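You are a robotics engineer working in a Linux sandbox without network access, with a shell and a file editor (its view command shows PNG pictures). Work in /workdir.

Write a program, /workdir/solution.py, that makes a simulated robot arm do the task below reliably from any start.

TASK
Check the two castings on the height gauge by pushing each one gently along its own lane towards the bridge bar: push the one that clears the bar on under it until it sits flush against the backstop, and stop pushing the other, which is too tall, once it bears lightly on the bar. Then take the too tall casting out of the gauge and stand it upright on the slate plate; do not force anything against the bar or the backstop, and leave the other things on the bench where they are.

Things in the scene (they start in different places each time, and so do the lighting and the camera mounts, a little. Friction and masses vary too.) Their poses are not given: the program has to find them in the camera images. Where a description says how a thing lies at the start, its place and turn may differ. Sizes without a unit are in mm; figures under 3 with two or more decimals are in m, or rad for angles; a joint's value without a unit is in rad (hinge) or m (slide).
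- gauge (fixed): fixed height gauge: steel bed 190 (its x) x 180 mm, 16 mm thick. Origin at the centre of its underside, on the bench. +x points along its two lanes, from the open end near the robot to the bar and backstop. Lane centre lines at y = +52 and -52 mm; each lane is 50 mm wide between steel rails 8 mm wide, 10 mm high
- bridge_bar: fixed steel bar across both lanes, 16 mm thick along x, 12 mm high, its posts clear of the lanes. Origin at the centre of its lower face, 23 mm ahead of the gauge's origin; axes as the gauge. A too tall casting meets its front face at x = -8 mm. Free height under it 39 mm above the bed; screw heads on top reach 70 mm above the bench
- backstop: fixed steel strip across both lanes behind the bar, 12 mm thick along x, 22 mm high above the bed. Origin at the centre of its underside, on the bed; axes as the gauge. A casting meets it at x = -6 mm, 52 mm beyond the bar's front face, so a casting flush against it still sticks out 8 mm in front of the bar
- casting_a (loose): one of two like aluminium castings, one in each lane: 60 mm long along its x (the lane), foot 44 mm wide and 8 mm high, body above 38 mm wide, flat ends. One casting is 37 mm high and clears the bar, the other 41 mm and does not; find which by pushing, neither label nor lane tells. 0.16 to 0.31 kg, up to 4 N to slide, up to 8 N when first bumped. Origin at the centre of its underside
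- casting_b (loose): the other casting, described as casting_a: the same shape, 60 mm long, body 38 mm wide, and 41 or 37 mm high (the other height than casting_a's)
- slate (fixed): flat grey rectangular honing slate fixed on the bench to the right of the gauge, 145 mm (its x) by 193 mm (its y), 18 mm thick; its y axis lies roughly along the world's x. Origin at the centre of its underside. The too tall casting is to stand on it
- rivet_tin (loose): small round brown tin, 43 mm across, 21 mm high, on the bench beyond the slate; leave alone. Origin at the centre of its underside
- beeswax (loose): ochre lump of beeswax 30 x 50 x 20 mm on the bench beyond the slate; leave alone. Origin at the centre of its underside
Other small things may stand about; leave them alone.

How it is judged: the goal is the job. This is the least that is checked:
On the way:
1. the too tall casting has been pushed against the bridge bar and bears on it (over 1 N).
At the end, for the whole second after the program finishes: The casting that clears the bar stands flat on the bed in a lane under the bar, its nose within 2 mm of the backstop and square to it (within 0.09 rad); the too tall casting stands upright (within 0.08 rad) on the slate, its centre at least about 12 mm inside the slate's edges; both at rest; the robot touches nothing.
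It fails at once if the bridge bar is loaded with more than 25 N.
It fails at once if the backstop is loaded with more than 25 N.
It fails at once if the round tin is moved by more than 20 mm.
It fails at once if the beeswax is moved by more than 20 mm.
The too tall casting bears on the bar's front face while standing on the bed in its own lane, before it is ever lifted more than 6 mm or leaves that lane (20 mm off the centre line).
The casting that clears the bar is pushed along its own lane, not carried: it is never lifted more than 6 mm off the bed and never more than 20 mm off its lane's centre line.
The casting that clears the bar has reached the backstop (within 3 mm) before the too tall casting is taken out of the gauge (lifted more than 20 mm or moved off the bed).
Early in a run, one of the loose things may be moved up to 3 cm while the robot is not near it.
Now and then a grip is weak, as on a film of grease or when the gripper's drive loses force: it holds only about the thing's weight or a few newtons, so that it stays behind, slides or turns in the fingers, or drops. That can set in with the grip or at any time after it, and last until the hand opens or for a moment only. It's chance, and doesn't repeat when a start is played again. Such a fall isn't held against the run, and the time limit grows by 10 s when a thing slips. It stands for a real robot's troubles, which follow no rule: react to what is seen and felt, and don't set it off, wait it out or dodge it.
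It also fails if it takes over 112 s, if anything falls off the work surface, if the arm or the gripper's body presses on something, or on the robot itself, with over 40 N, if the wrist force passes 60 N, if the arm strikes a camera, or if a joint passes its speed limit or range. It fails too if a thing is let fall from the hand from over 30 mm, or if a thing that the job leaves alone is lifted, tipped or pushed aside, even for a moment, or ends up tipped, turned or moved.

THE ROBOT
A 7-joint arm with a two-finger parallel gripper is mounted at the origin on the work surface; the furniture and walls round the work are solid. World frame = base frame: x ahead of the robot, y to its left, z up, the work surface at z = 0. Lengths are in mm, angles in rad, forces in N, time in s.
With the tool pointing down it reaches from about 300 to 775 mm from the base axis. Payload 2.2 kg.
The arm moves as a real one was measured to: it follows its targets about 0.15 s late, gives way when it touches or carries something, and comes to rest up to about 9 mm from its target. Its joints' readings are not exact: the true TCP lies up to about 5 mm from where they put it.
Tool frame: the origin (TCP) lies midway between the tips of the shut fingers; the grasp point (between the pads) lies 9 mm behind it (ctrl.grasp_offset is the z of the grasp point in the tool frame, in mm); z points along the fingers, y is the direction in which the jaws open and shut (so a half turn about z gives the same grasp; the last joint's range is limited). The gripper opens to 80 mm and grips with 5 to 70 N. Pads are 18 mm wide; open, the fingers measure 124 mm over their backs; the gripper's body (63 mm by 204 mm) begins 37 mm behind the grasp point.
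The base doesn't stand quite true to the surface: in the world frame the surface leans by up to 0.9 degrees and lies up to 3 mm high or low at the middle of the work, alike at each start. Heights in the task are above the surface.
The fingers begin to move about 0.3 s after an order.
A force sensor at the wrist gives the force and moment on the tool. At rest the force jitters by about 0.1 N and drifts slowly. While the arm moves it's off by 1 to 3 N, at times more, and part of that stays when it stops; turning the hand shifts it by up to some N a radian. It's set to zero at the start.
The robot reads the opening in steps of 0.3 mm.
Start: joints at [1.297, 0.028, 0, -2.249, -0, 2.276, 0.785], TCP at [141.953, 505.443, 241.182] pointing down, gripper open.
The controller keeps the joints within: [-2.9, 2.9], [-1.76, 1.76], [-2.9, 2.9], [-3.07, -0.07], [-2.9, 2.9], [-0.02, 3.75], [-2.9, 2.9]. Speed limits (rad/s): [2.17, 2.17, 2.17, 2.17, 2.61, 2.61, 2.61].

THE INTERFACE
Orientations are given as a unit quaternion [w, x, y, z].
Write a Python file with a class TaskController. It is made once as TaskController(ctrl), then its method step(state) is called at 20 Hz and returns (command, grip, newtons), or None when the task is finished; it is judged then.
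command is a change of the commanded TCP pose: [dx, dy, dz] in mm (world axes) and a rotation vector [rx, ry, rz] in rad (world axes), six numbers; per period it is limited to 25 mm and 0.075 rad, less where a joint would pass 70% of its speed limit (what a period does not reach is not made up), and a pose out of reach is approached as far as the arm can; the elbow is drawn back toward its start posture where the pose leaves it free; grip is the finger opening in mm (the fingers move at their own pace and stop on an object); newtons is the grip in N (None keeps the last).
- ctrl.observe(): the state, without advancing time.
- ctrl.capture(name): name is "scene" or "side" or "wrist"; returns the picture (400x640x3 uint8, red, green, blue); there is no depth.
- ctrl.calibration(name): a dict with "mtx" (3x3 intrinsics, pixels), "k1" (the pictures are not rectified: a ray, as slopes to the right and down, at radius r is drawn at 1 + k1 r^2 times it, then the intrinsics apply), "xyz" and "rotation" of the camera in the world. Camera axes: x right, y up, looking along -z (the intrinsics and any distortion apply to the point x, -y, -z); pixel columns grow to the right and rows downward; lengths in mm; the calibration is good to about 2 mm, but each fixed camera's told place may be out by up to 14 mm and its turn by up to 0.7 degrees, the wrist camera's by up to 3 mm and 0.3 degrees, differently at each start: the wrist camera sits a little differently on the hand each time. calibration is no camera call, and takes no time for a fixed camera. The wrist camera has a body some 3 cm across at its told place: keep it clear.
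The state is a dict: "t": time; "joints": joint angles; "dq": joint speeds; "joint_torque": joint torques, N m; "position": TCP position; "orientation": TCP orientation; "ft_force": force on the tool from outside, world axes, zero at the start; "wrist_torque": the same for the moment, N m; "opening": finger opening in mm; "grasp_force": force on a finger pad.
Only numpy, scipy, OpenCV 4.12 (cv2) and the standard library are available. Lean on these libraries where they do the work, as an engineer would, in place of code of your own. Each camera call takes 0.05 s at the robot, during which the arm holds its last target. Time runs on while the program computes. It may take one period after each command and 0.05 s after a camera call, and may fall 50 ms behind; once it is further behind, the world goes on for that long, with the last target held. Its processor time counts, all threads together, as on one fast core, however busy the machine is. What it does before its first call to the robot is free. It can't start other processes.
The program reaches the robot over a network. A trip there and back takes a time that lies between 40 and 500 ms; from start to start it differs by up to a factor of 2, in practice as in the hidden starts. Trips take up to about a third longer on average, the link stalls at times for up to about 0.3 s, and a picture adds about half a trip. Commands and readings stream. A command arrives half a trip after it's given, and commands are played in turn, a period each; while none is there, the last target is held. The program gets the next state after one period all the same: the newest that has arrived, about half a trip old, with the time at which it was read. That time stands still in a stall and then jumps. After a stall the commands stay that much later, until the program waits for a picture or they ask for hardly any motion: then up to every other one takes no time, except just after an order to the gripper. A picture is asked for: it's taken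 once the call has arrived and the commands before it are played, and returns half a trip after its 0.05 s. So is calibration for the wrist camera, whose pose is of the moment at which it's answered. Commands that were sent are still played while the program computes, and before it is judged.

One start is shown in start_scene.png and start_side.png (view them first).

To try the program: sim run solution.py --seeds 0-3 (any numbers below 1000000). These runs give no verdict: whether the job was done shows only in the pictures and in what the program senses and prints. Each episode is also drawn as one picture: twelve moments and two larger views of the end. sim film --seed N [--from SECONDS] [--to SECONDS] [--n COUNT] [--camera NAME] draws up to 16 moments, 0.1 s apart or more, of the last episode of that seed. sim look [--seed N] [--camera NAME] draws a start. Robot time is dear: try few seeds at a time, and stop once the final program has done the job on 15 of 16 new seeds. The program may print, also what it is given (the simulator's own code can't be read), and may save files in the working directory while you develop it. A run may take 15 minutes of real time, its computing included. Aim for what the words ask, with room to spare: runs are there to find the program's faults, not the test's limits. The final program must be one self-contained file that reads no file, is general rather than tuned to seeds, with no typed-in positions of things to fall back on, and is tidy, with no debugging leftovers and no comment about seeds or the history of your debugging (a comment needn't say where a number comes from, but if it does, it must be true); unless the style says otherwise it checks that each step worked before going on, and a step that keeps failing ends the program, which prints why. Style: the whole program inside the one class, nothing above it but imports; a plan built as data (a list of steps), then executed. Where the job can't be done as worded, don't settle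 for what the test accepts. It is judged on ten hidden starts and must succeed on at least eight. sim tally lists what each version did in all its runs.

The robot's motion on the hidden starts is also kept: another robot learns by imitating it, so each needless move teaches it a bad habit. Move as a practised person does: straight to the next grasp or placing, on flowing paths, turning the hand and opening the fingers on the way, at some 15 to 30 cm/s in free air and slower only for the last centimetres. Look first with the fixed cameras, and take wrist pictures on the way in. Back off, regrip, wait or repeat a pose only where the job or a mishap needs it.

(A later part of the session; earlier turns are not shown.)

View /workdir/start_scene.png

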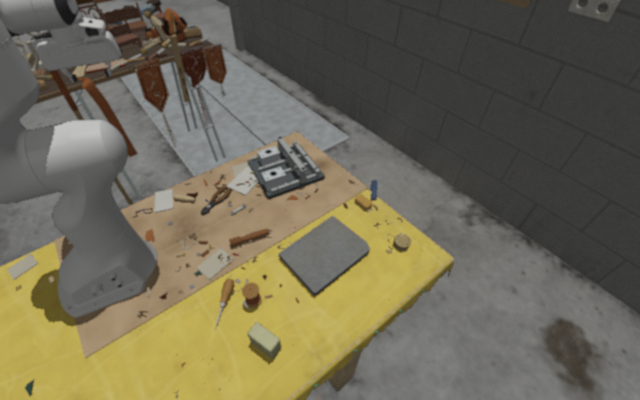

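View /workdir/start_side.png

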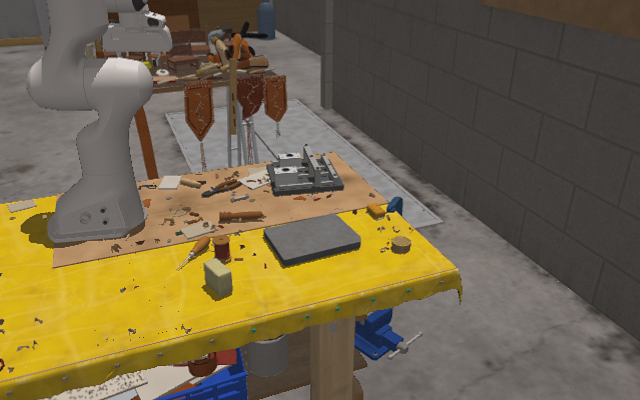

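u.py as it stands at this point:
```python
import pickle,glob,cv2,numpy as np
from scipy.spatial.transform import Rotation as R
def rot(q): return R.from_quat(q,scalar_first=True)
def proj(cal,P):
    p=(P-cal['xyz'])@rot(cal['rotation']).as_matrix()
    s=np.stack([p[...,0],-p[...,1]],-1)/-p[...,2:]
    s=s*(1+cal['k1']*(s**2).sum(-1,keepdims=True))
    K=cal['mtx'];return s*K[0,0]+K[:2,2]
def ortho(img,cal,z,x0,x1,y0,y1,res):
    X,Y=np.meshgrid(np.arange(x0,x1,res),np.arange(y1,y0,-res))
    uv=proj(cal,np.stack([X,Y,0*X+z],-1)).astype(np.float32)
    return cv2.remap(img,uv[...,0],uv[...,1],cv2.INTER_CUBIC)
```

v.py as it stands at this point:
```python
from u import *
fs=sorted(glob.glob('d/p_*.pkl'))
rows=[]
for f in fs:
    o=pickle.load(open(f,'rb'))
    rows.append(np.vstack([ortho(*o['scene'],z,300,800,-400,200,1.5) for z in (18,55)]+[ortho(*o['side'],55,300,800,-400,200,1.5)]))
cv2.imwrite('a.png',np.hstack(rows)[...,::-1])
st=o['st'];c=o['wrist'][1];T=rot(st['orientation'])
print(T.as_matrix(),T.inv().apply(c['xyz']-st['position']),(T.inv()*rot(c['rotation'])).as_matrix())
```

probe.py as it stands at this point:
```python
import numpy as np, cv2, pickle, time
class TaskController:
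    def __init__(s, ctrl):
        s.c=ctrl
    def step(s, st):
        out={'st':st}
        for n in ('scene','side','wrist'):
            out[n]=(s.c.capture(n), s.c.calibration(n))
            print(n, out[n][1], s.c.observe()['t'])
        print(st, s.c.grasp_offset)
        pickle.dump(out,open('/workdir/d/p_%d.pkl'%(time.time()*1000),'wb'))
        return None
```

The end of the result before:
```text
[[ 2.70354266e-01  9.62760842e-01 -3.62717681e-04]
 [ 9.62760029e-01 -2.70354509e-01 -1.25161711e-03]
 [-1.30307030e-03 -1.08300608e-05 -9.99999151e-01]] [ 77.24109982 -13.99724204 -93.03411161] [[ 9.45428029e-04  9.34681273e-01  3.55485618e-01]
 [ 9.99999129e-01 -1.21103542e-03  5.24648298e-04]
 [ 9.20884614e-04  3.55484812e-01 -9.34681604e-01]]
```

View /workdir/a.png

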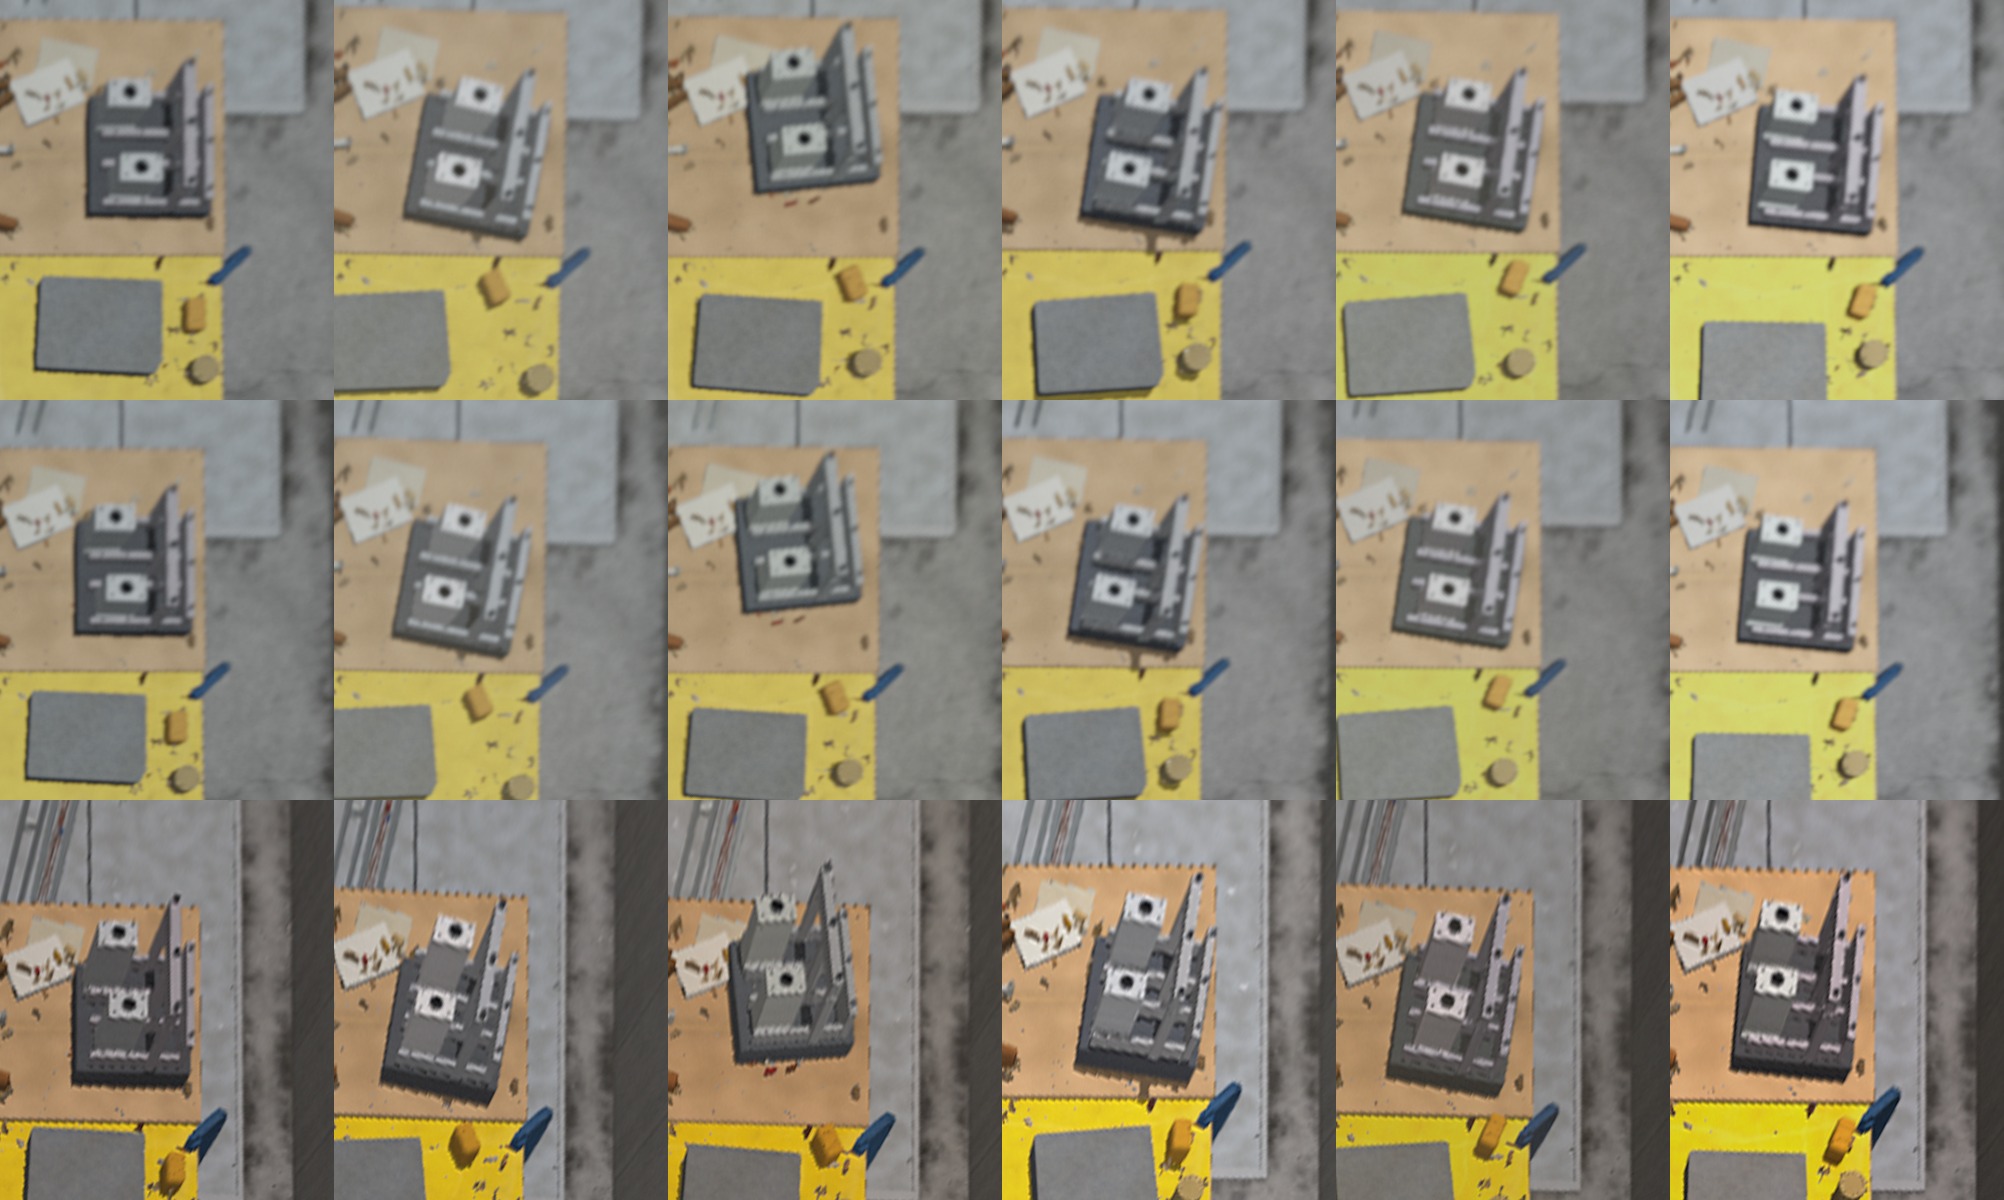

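```bash
cd /workdir; cat > v.py <<'E'
from u import *
fs=sorted(glob.glob('d/p_*.pkl'))
for f in fs:
    o=pickle.load(open(f,'rb'))
    res=2
    im=ortho(*o['scene'],55,250,800,-500,400,res).astype(np.float32).min(-1)
    T=np.zeros((19,29),np.float32)+1; cv2.circle(T,(14,9),4,0,-1); T=cv2.copyMakeBorder(T,3,3,3,3,cv2.BORDER_CONSTANT,value=.4); T=cv2.GaussianBlur(T,(0,0),1.2)
    m=cv2.matchTemplate(im,T,cv2.TM_CCOEFF_NORMED)
    r=[]
    for k in range(4):
        _,v,_,(x,y)=cv2.minMaxLoc(m); r.append((round(v,2),250+(x+17)*res,400-(y+12)*res)); cv2.circle(m,(x,y),15,-1,-1)
    print(r)
E
python3 v.py
cat > probe.py <<'E'
import numpy as np, cv2, pickle, time
from scipy.spatial.transform import Rotation as R
def rot(q): return R.from_quat(q,scalar_first=True)
def proj(cal,P):
    p=(P-cal['xyz'])@rot(cal['rotation']).as_matrix()
    s=np.stack([p[...,0],-p[...,1]],-1)/-p[...,2:]
    s=s*(1+cal['k1']*(s**2).sum(-1,keepdims=True))
    K=cal['mtx'];return s*K[0,0]+K[:2,2]
def ortho(img,cal,z,x0,x1,y0,y1,res):
    X,Y=np.meshgrid(np.arange(x0,x1,res),np.arange(y1,y0,-res))
    uv=proj(cal,np.stack([X,Y,0*X+z],-1)).astype(np.float32)
    return cv2.remap(img,uv[...,0],uv[...,1],cv2.INTER_CUBIC)
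def hand(yaw,tilt): return R.from_euler('z',yaw)*R.from_euler('y',-tilt)*R.from_euler('x',np.pi)
class TaskController:
    def __init__(s, ctrl):
        s.c=ctrl; s.g=s.run(); s.log=[]; s.pics=[]
    def step(s, st):
        s.st=st
        r=next(s.g,None)
        s.log.append((st,s.p.copy()))
        if r is None: pickle.dump((s.log,s.pics),open('/workdir/d/q_%d.pkl'%(time.time()*1000),'wb'))
        return r
    def move(s,p,q,T,hold=8):
        p0,q0=s.p,s.q;n=int(T*20);rv=(q*q0.inv()).as_rotvec()
        for i in range(1,n+hold+1):
            u=min(i/n,1);u=u*u*(3-2*u)
            pn=p0+(np.array(p)-p0)*u;qn=R.from_rotvec(rv*u)*q0
            c=np.r_[pn-s.p,(qn*s.q.inv()).as_rotvec()];s.p,s.q=pn,qn
            yield c,s.w,None
    def pic(s,n='wrist'):
        t0=s.st['t'];im=s.c.capture(n);st=s.c.observe();cal=s.c.calibration(n)
        s.pics.append((n,im,cal,st));print(n,t0,st['t'],s.c.observe()['t'],st['position']-s.p,(rot(st['orientation'])*s.q.inv()).as_rotvec(),st['ft_force']);return im,cal
    def run(s):
        s.p=s.st['position'].copy();s.q=rot(s.st['orientation']);s.w=12
        im=ortho(*s.pic('scene'),55,250,800,-500,400,2).astype(np.float32).min(-1);res=2
        T=np.zeros((19,29),np.float32)+1; cv2.circle(T,(14,9),4,0,-1); T=cv2.copyMakeBorder(T,3,3,3,3,cv2.BORDER_CONSTANT,value=.4); T=cv2.GaussianBlur(T,(0,0),1.2)
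        m=cv2.matchTemplate(im,T,cv2.TM_CCOEFF_NORMED);r=[]
        for k in range(2):
            _,v,_,(x,y)=cv2.minMaxLoc(m); r.append((250+(x+17)*res,400-(y+12)*res)); cv2.circle(m,(x,y),15,-1,-1)
        c=np.mean(r,0);print(r)
        yield from s.move([c[0]-35,c[1]+30,160],hand(0,.25),3);s.pic()
        yield from s.move([c[0]-40,c[1]+50,110],hand(0,.25),1);s.pic()
        yield from s.move([c[0]-10,c[1]-50,90],hand(0,0),1);s.pic()
        s.w=62
        yield from s.move([440,-300,130],hand(0,0),2);s.pic();s.pic('scene');s.pic('side')
E
sim run probe.py --seeds 0-3
```

```text
[(0.93, 488, -82), (0.87, 472, 26), (0.58, 436, -442), (0.5, 446, 146)]
[(0.85, 464, -88), (0.81, 496, 20), (0.59, 436, -448), (0.55, 558, -94)]
[(0.92, 482, -42), (0.83, 466, 66), (0.58, 442, -446), (0.52, 646, 18)]
[(0.87, 468, -84), (0.85, 496, 22), (0.55, 568, -86), (0.54, 428, -440)]
[(0.89, 468, -84), (0.87, 478, 24), (0.57, 434, -442), (0.52, 520, 158)]
[(0.92, 462, -92), (0.87, 468, 8), (0.52, 566, -90), (0.51, 314, -118)]
seed 0: ran (12.39 s)
  peaks (forces smoothed over 0.04 s; joint_speed as a share of its limit): {'wrist_N': 0.9, 'joint_speed': 0.28}
  printed:
    scene 0.0 0.1917 0.1917 [0.00679391 0.01069    0.00823093] [ 4.25802933e-05 -2.54975348e-05  5.24065198e-05] [0.06003938 0.04514267 0.00058278]
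    [(464, -88), (496, 20)]
    wrist 3.6 3.875 4.0167 [-5.01394233  2.27715428  0.87165527] [ 0.0006431   0.0170846  -0.00690232] [ 5.28838837 -5.90763143  1.34164196]
    wrist 5.4083 5.6833 5.8333 [-3.98996185  1.71352439 -0.20814423] [ 0.00082858  0.02019829 -0.00845944] [ 5.42199919 -5.87556506  1.65108266]
    wrist 7.2333 7.5167 7.65 [-1.00317855  2.35938968  0.39106443] [-0.00455586 -0.01821278 -0.01363106] [ 5.44223957 -6.01209849 -0.01643105]
    wrist 10.05 10.375 10.525 [0.05763446 3.91169031 0.8624926 ] [-0.00636325 -0.02055969 -0.01614286] [ 5.4018387  -5.99697263  0.27142744]
    scene 10.05 10.7667 10.7667 [0.03033062 3.77872915 0.85203323] [-0.00610985 -0.02074145 -0.01575495] [ 5.22773225 -5.74029499  0.35971122]
    side 10.05 11.025 11.025 [0.05438309 3.80298993 0.85067646] [-0.00610978 -0.02074893 -0.01569463] [ 5.23131082 -5.74578058  0.27159034]
seed 1: ran (13.16 s)
  peaks (forces smoothed over 0.04 s; joint_speed as a share of its limit): {'wrist_N': 0.99, 'joint_speed': 0.31}
  printed:
    scene 0.0 0.225 0.225 [ 0.02156285 -0.00391707  0.00269794] [ 1.01271697e-05 -1.80053424e-06 -7.00234123e-05] [-0.06308095 -0.12381533 -0.16703066]
    [(482, -42), (466, 66)]
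    wrist 3.6417 4.0083 4.2 [-5.32403819  1.01593874  0.95852052] [-0.00505032  0.0164575  -0.0043137 ] [-6.19438635  0.61824606 -0.97931885]
    wrist 5.5833 5.9583 6.15 [-4.90647096 -0.20123378  0.20584992] [-0.00513114  0.01998751  0.00397789] [-6.04861528  0.17643279 -0.56275461]
    wrist 7.5417 7.8917 8.1083 [-1.36439752  0.78602402  0.67808039] [-0.01272933 -0.01735318 -0.00655879] [-5.21265069  0.06463484 -0.00806446]
    wrist 10.5083 10.8833 11.0833 [-1.34722182  2.06705741  0.95015118] [-0.02067664 -0.00981357 -0.00827146] [-5.06677201  0.05015699  0.03407308]
    scene 10.5083 11.4333 11.4333 [-1.30000873  2.03230905  0.93694565] [-0.02006667 -0.01026544 -0.00858131] [-5.46027307  0.30878642 -0.05833993]
    side 10.5083 11.7667 11.7667 [-1.30779442  2.0324491   0.9381023 ] [-0.02006243 -0.01026247 -0.0085515 ] [-5.15192949  0.11112713  0.05602736]
seed 2: ran (13.8 s)
  peaks (forces smoothed over 0.04 s; joint_speed as a share of its limit): {'wrist_N': 1.18, 'joint_speed': 0.28}
  printed:
    scene 0.0 0.2667 0.2667 [ 0.01733443 -0.01733355 -0.00503483] [-3.46318116e-05  8.36669868e-06 -3.11182271e-05] [ 0.06160756 -0.05938147  0.01636224]
    [(468, -84), (496, 22)]
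    wrist 3.675 4.0917 4.3167 [-5.02463893  2.03007942  0.93292937] [ 0.00017072  0.01702132 -0.00710181] [-1.65741625 -1.07547167  0.13697113]
    wrist 5.7 6.1833 6.4083 [-3.9805029   1.62340849 -0.22333276] [ 0.00044144  0.02025797 -0.00852624] [-2.05134843 -0.78849084  0.05376148]
    wrist 7.8 8.2167 8.4667 [-1.10637502  2.06940161  0.46671478] [-0.00530866 -0.017965   -0.01355457] [-1.81806912 -1.02912397 -0.00524118]
    wrist 10.8833 11.35 11.5917 [0.06540404 3.82263825 0.83076901] [-0.00667765 -0.02033553 -0.01732642] [-1.78561377 -0.99931145  0.05046782]
    scene 10.8833 11.975 11.975 [0.08403855 3.76006871 0.83361765] [-0.00631228 -0.02061724 -0.01717812] [-1.57068007 -0.99409136  0.11192049]
    side 10.8833 12.3917 12.3917 [0.10142464 3.75073756 0.84668009] [-0.00634699 -0.02065124 -0.01716192] [-1.82786608 -1.0341771   0.0999017 ]
seed 3: ran (12.47 s)
  peaks (forces smoothed over 0.04 s; joint_speed as a share of its limit): {'wrist_N': 0.91, 'joint_speed': 0.27}
  printed:
    scene 0.0 0.1917 0.1917 [-0.00487803  0.00672751  0.00685497] [ 6.93825530e-06 -3.02692451e-05  4.22990625e-05] [ 0.30864913  0.02906634 -0.06476717]
    [(488, -82), (472, 26)]
    wrist 3.5833 3.875 4.025 [-5.07212731  2.13074165  0.87478864] [-3.33211131e-05  1.71150227e-02 -7.09277060e-03] [-0.0366951  -1.62080456 -0.12501971]
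    wrist 5.4167 5.7167 5.8667 [-4.06195925  1.53258402 -0.17709748] [-0.00039652  0.02023867 -0.00834512] [ 0.19443795 -1.59113312  0.28136795]
    wrist 7.275 7.5833 7.7333 [-1.12362292  1.9157209   0.43107012] [-0.00642187 -0.01774406 -0.01228172] [ 0.24415515 -1.86385628 -0.3386322 ]
    wrist 10.1333 10.4167 10.575 [-0.09592364  3.67058122  0.85756822] [-0.0086874  -0.01885199 -0.01661497] [-0.1559735  -1.91992548 -0.28136976]
    scene 10.1333 10.8167 10.8167 [-0.05982336  3.61695022  0.83817481] [-0.00789742 -0.01941906 -0.01700244] [ 0.29551453 -1.68168453 -0.16095315]
    side 10.1333 11.0833 11.0833 [-0.07215112  3.61105712  0.83342909] [-0.00787807 -0.01939041 -0.01704886] [ 0.29361629 -1.57679497 -0.39108259]
seed 0 drawn, picture: /workdir/pics/film_10_0.png
seed 1 drawn, picture: /workdir/pics/film_10_1.png
seed 2 drawn, picture: /workdir/pics/film_10_2.png
seed 3 drawn, picture: /workdir/pics/film_10_3.png
4 run
```

```bash
cd /workdir; cat > v.py <<'E'
from u import *
fs=sorted(glob.glob('d/q_*.pkl'))
rows=[]
for f in fs:
    log,pics=pickle.load(open(f,'rb'))
    rows.append(np.hstack([p[1] for p in pics[1:4]]))
    for p in pics[1:5]:
        st=p[3];c=p[2];T=rot(st['orientation'])
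        print(T.inv().apply(c['xyz']-st['position']),(T.inv()*rot(c['rotation'])).as_rotvec())
cv2.imwrite('a.png',np.vstack(rows)[...,::-1])
np.set_printoptions(precision=1,suppress=True)
for st,p in log[::3]: print(round(st['t'],2),p,st['position']-p,st['ft_force'],st['opening'])
E
python3 v.py
```

View /workdir/a.png

View /workdir/pics/film_10_0.png

```text
[ 77.31409257 -13.67221015 -93.17499337] [2.02452249 2.02251836 0.3718563 ]
[ 77.23076683 -13.97830393 -93.01287896] [2.02464201 2.02262049 0.37289548]
[ 77.22480875 -13.52562122 -93.02912107] [2.02411318 2.02371381 0.37339477]
[ 77.09371623 -13.72869031 -93.02479771] [2.02484553 2.02235428 0.37263178]
[ 77.30849741 -13.67960408 -93.16954336] [2.02455969 2.02246347 0.37187844]
[ 77.23899855 -13.97767391 -93.02368361] [2.02462294 2.02260722 0.37283027]
[ 77.24203768 -13.68040133 -93.04225839] [2.02432137 2.02330845 0.37315383]
[ 77.10817205 -13.66209107 -93.05066684] [2.02459628 2.02355451 0.37302589]
[ 77.29710546 -13.72703017 -93.09288213] [2.02358112 2.0234213  0.37215424]
[ 77.22751396 -14.01464813 -93.01850639] [2.02444196 2.02266544 0.37279006]
[ 77.21136857 -13.71687009 -92.99963206] [2.02425972 2.02311848 0.37319783]
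[ 77.14743736 -13.73640428 -93.04736084] [2.02465843 2.02329942 0.37291783]
[ 77.27068031 -13.82483191 -93.11140733] [2.02457974 2.02230863 0.3720235 ]
[ 77.23166086 -13.97682425 -93.01897978] [2.02462856 2.02246426 0.37272764]
[ 77.27542305 -13.83015644 -93.0486437 ] [2.02466056 2.02307888 0.37317043]
[ 77.17144314 -13.83313746 -93.04271262] [2.02498202 2.02254747 0.37273034]
0.0 [142.  504.3 240.7] [-0.3  0.4  0.1] [0. 0. 0.] 80.58000000000001
0.42 [145.6 498.3 239.7] [-3.9  6.4  1. ] [ 0.1  0.  -0.1] 80.58000000000001
0.57 [153.2 485.7 237.7] [-11.5  19.    3. ] [-0.  -0.2 -0. ] 80.58000000000001
0.69 [164.3 467.3 234.8] [-22.6  37.3   5.9] [-0.   0.4  0. ] 80.58000000000001
0.88 [178.5 443.8 231. ] [-32.7  55.8   5.8] [0.6 0.2 0.3] 75.82
1.02 [195.3 416.  226.6] [-41.3  73.    6. ] [0.1 0.4 0.5] 62.220000000000006
1.15 [214.2 384.7 221.6] [-49.7  89.2   8.2] [-0.5 -0.3  1.3] 48.96
1.32 [234.8 350.6 216.2] [-52.7  95.7   9.6] [-0.5 -1.  -0.8] 31.62
1.48 [256.6 314.5 210.4] [-56.8 103.   10.7] [ 0.5  0.1 -1.8] 16.66
1.62 [279.1 277.1 204.4] [-59.8 108.1  11.4] [ 0.3 -0.6 -1.1] 12.24
1.76 [302.  239.2 198.4] [-64.  114.9  12.5] [ 0.6 -2.  -0.4] 11.9
1.91 [324.7 201.6 192.4] [-65.  115.6  12.8] [-1.6 -1.2  1.7] 11.9
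2.08 [346.8 165.  186.5] [-62.5 109.7  12.3] [ 0.2 -0.8 -1.2] 11.9
2.23 [367.9 130.1 180.9] [-61.4 105.9  12.4] [-0.9  0.6 -0.9] 11.9
2.38 [387.4  97.8 175.8] [-60.1 101.8  12.4] [-2.  -0.6 -0.1] 11.9
2.51 [404.9  68.8 171.1] [-59.9  98.6  14. ] [-0.5 -1.   0.5] 11.9
2.67 [420.   43.8 167.1] [-55.5  86.   16.3] [-2.5 -1.  -0.8] 11.9
2.83 [432.2  23.6 163.9] [-50.9  72.7  15.1] [-3.3 -1.5 -1.6] 11.9
2.97 [441.    9.  161.6] [-44.9  60.7  13. ] [-1.4 -1.9  0.8] 11.9
3.12 [446.    0.6 160.3] [-33.7  42.9  10.2] [-1.5 -1.4 -0.2] 11.9
3.27 [447.  -1. 160.] [-22.2  25.3   6.7] [-1.6 -1.2 -1.1] 11.9
3.42 [447.  -1. 160.] [-12.9  11.7   3.6] [-2.  -1.4  0.1] 11.9
3.55 [447.  -1. 160.] [-7.8  4.2  1.6] [-1.2 -1.  -0.1] 11.9
4.36 [446.9  -0.4 158.6] [-4.8  1.3  2.4] [-1.9 -1.   0.1] 11.9
4.52 [446.2   2.1 152.2] [-4.2 -1.2  8.8] [-1.8 -1.   0.1] 11.9
4.67 [445.2   6.  142.4] [-3.3 -5.1 18.6] [-1.8 -1.   0.4] 11.9
4.83 [444.1  10.5 131.3] [-2.3 -8.8 28.6] [-1.6 -0.7  0. ] 11.9
4.95 [443.1  14.7 120.8] [ -1.4 -10.8  35. ] [-1.9 -1.  -0. ] 11.9
5.12 [442.3  17.8 113. ] [-1.9 -9.1 31.5] [-1.8 -1.7 -0.3] 11.9
5.28 [442.  19. 110.] [-2.7 -5.9 23.4] [-1.5 -0.8  0.2] 11.9
5.42 [442.  19. 110.] [-3.5 -1.8 13.2] [-2.6 -0.2 -0.1] 11.9
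5.58 [442.  19. 110.] [-4.2  1.4  4. ] [-2.4 -0.2 -0.1] 11.9
5.7 [442.2  18.3 109.9] [-4.7  3.1  0.3] [-1.7 -0.9 -0.2] 11.9
6.56 [445.1   8.6 107.9] [-7.1 12.   1.9] [-1.9 -0.9 -0. ] 11.9
6.67 [450.5  -9.2 104.4] [-12.4  29.8   5.4] [-2. -1. -0.] 11.9
6.83 [457. -31. 100.] [-18.9  50.8   9.8] [-1.7 -0.2  0.1] 11.9
7.01 [463.5 -52.8  95.6] [-22.2  61.1  14.7] [-1.7 -0.2  0.1] 11.9
7.16 [468.9 -70.6  92.1] [-22.3  58.5  16.1] [-1.2 -0.9  0.8] 11.9
7.31 [471.8 -80.3  90.1] [-18.3  45.   14.7] [-1.8 -1.1  0.5] 11.9
7.46 [472. -81.  90.] [-11.7  24.5  10.5] [-1.2 -1.6  0.1] 11.9
7.61 [472. -81.  90.] [-6.   8.5  6. ] [-1.  -1.6  1.3] 11.9
7.76 [472. -81.  90.] [-2.2  0.3  2.5] [-2.1 -1.6 -0.5] 11.9
8.58 [471.5 -84.5  90.6] [-0.5  5.6 -0.2] [-1.7 -0.9 -0.1] 11.9
8.69 [470.1 -94.3  92.4] [ 0.9 15.4 -1.9] [-2.  -1.1 -0.1] 11.9
8.88 [ 467.9 -109.3   95.2] [ 3.1 30.1 -4.7] [-1.8 -0.8 -0.1] 11.9
9.0 [ 465.1 -128.3   98.6] [ 5.7 46.6 -8. ] [-2.3 -0.3  0. ] 11.9
9.16 [ 461.9 -150.3  102.7] [  8.1  58.4 -11.3] [-1.4 -1.2 -0.8] 23.8
9.32 [ 458.4 -174.1  107. ] [ 10.1  66.  -14.2] [-1.8 -1.  -0.1] 39.440000000000005
9.47 [ 454.8 -198.7  111.5] [ 11.9  72.2 -16.6] [-1.1 -0.3 -0.2] 54.400000000000006
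9.62 [ 451.3 -222.9  115.9] [ 13.2  76.2 -18.2] [-2.  -1.1 -0.7] 61.540000000000006
9.78 [ 447.9 -245.6  120.1] [ 13.3  74.5 -18.3] [-1.8 -1.7 -0.4] 61.88
9.92 [ 445.  -265.8  123.8] [ 12.7  71.4 -17.6] [-2.5 -3.2  0.4] 61.88
10.08 [ 442.6 -282.2  126.8] [ 12.4  70.3 -16.5] [-1.7 -0.4 -0. ] 61.88
10.23 [ 440.9 -293.9  128.9] [ 10.2  59.5 -13. ] [-2.5 -1.8  0.3] 61.88
10.38 [ 440.1 -299.6  129.9] [ 6.2 42.5 -7.9] [-2.4 -0.9  0.3] 61.88
10.51 [ 440. -300.  130.] [ 3.2 28.5 -3.4] [-1.6 -0.9  0.3] 61.88
10.68 [ 440. -300.  130.] [ 0.2 13.2  0.9] [-1.7 -0.7 -0.3] 61.88
10.82 [ 440. -300.  130.] [-1.   5.4  1.8] [-1.7 -1.7  0.4] 61.88
```

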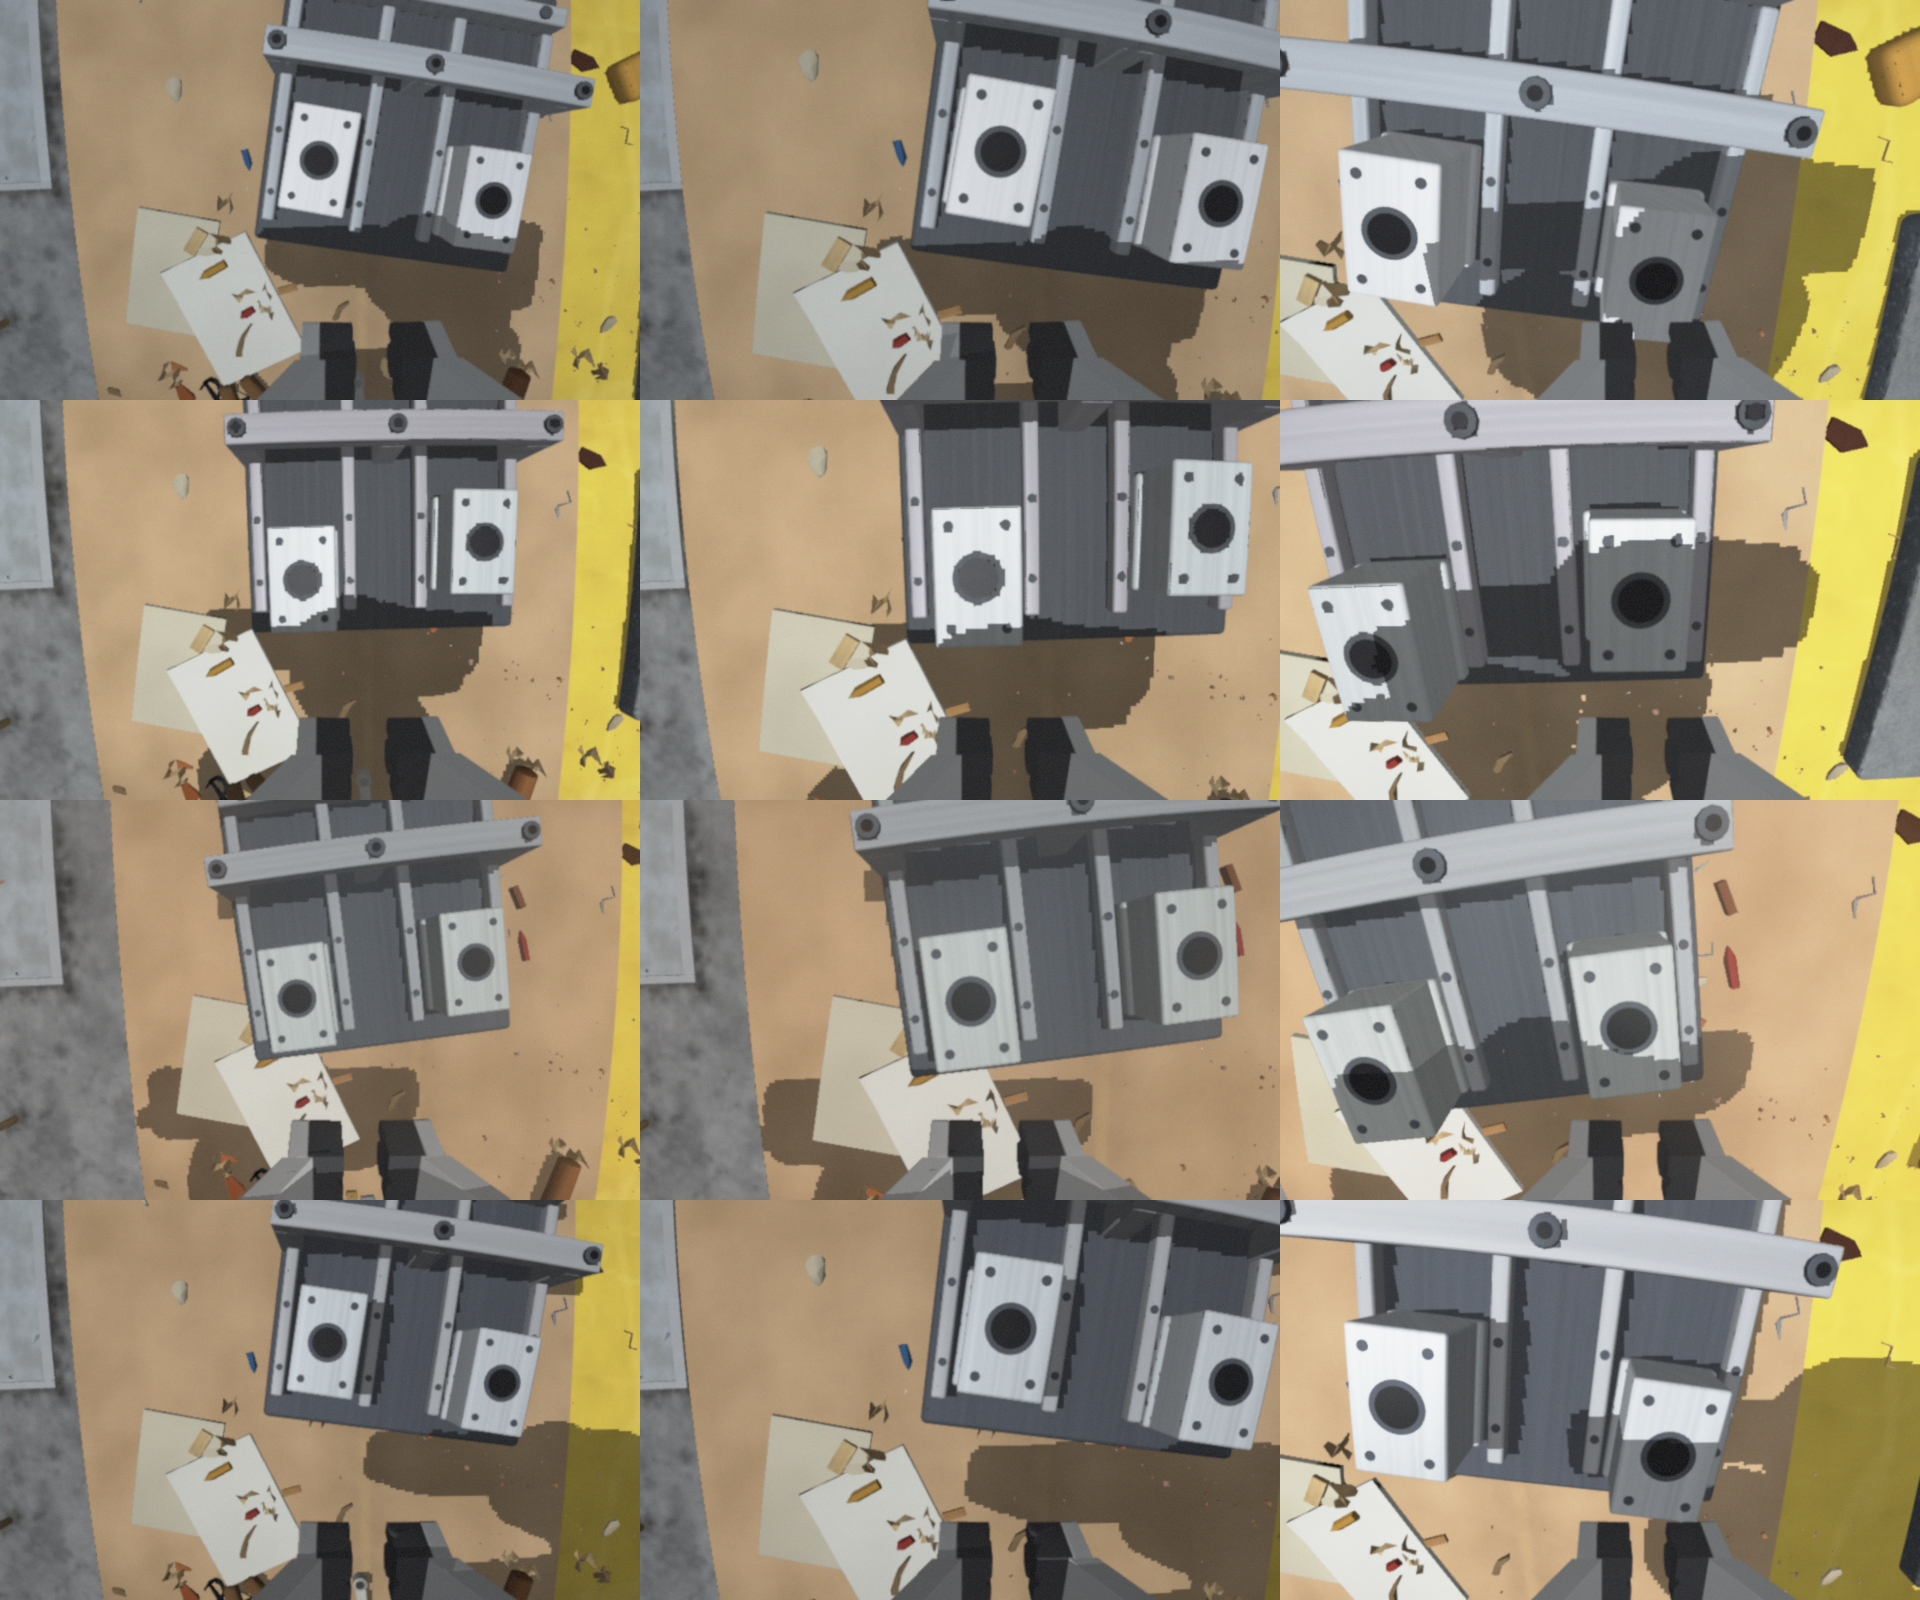

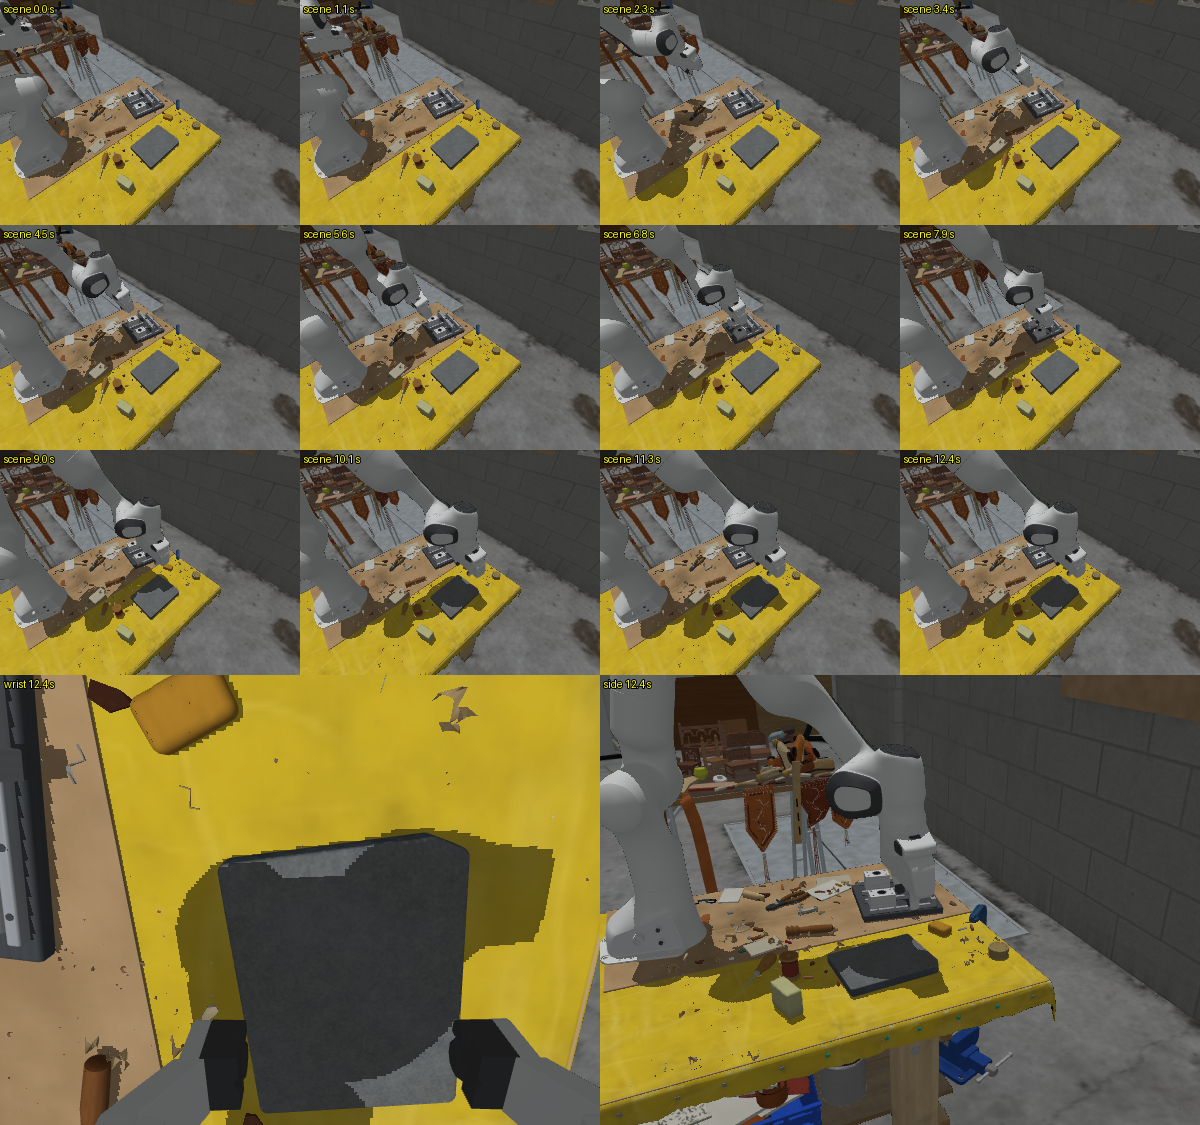

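```bash
cd /workdir; cat > v.py <<'E'
from u import *
fs=sorted(glob.glob('d/q_*.pkl'))
log,pics=pickle.load(open(fs[1],'rb'))
p=pics[1];print(p[2]['xyz'])
cv2.imwrite('a.png',np.hstack([ortho(p[1],p[2],z,410,600,-150,90,.3) for z in (26,55,67)])[...,::-1])
E
python3 v.py
```

View /workdir/a.png

```text
[493.74292195  17.43921989 269.36959971]
```

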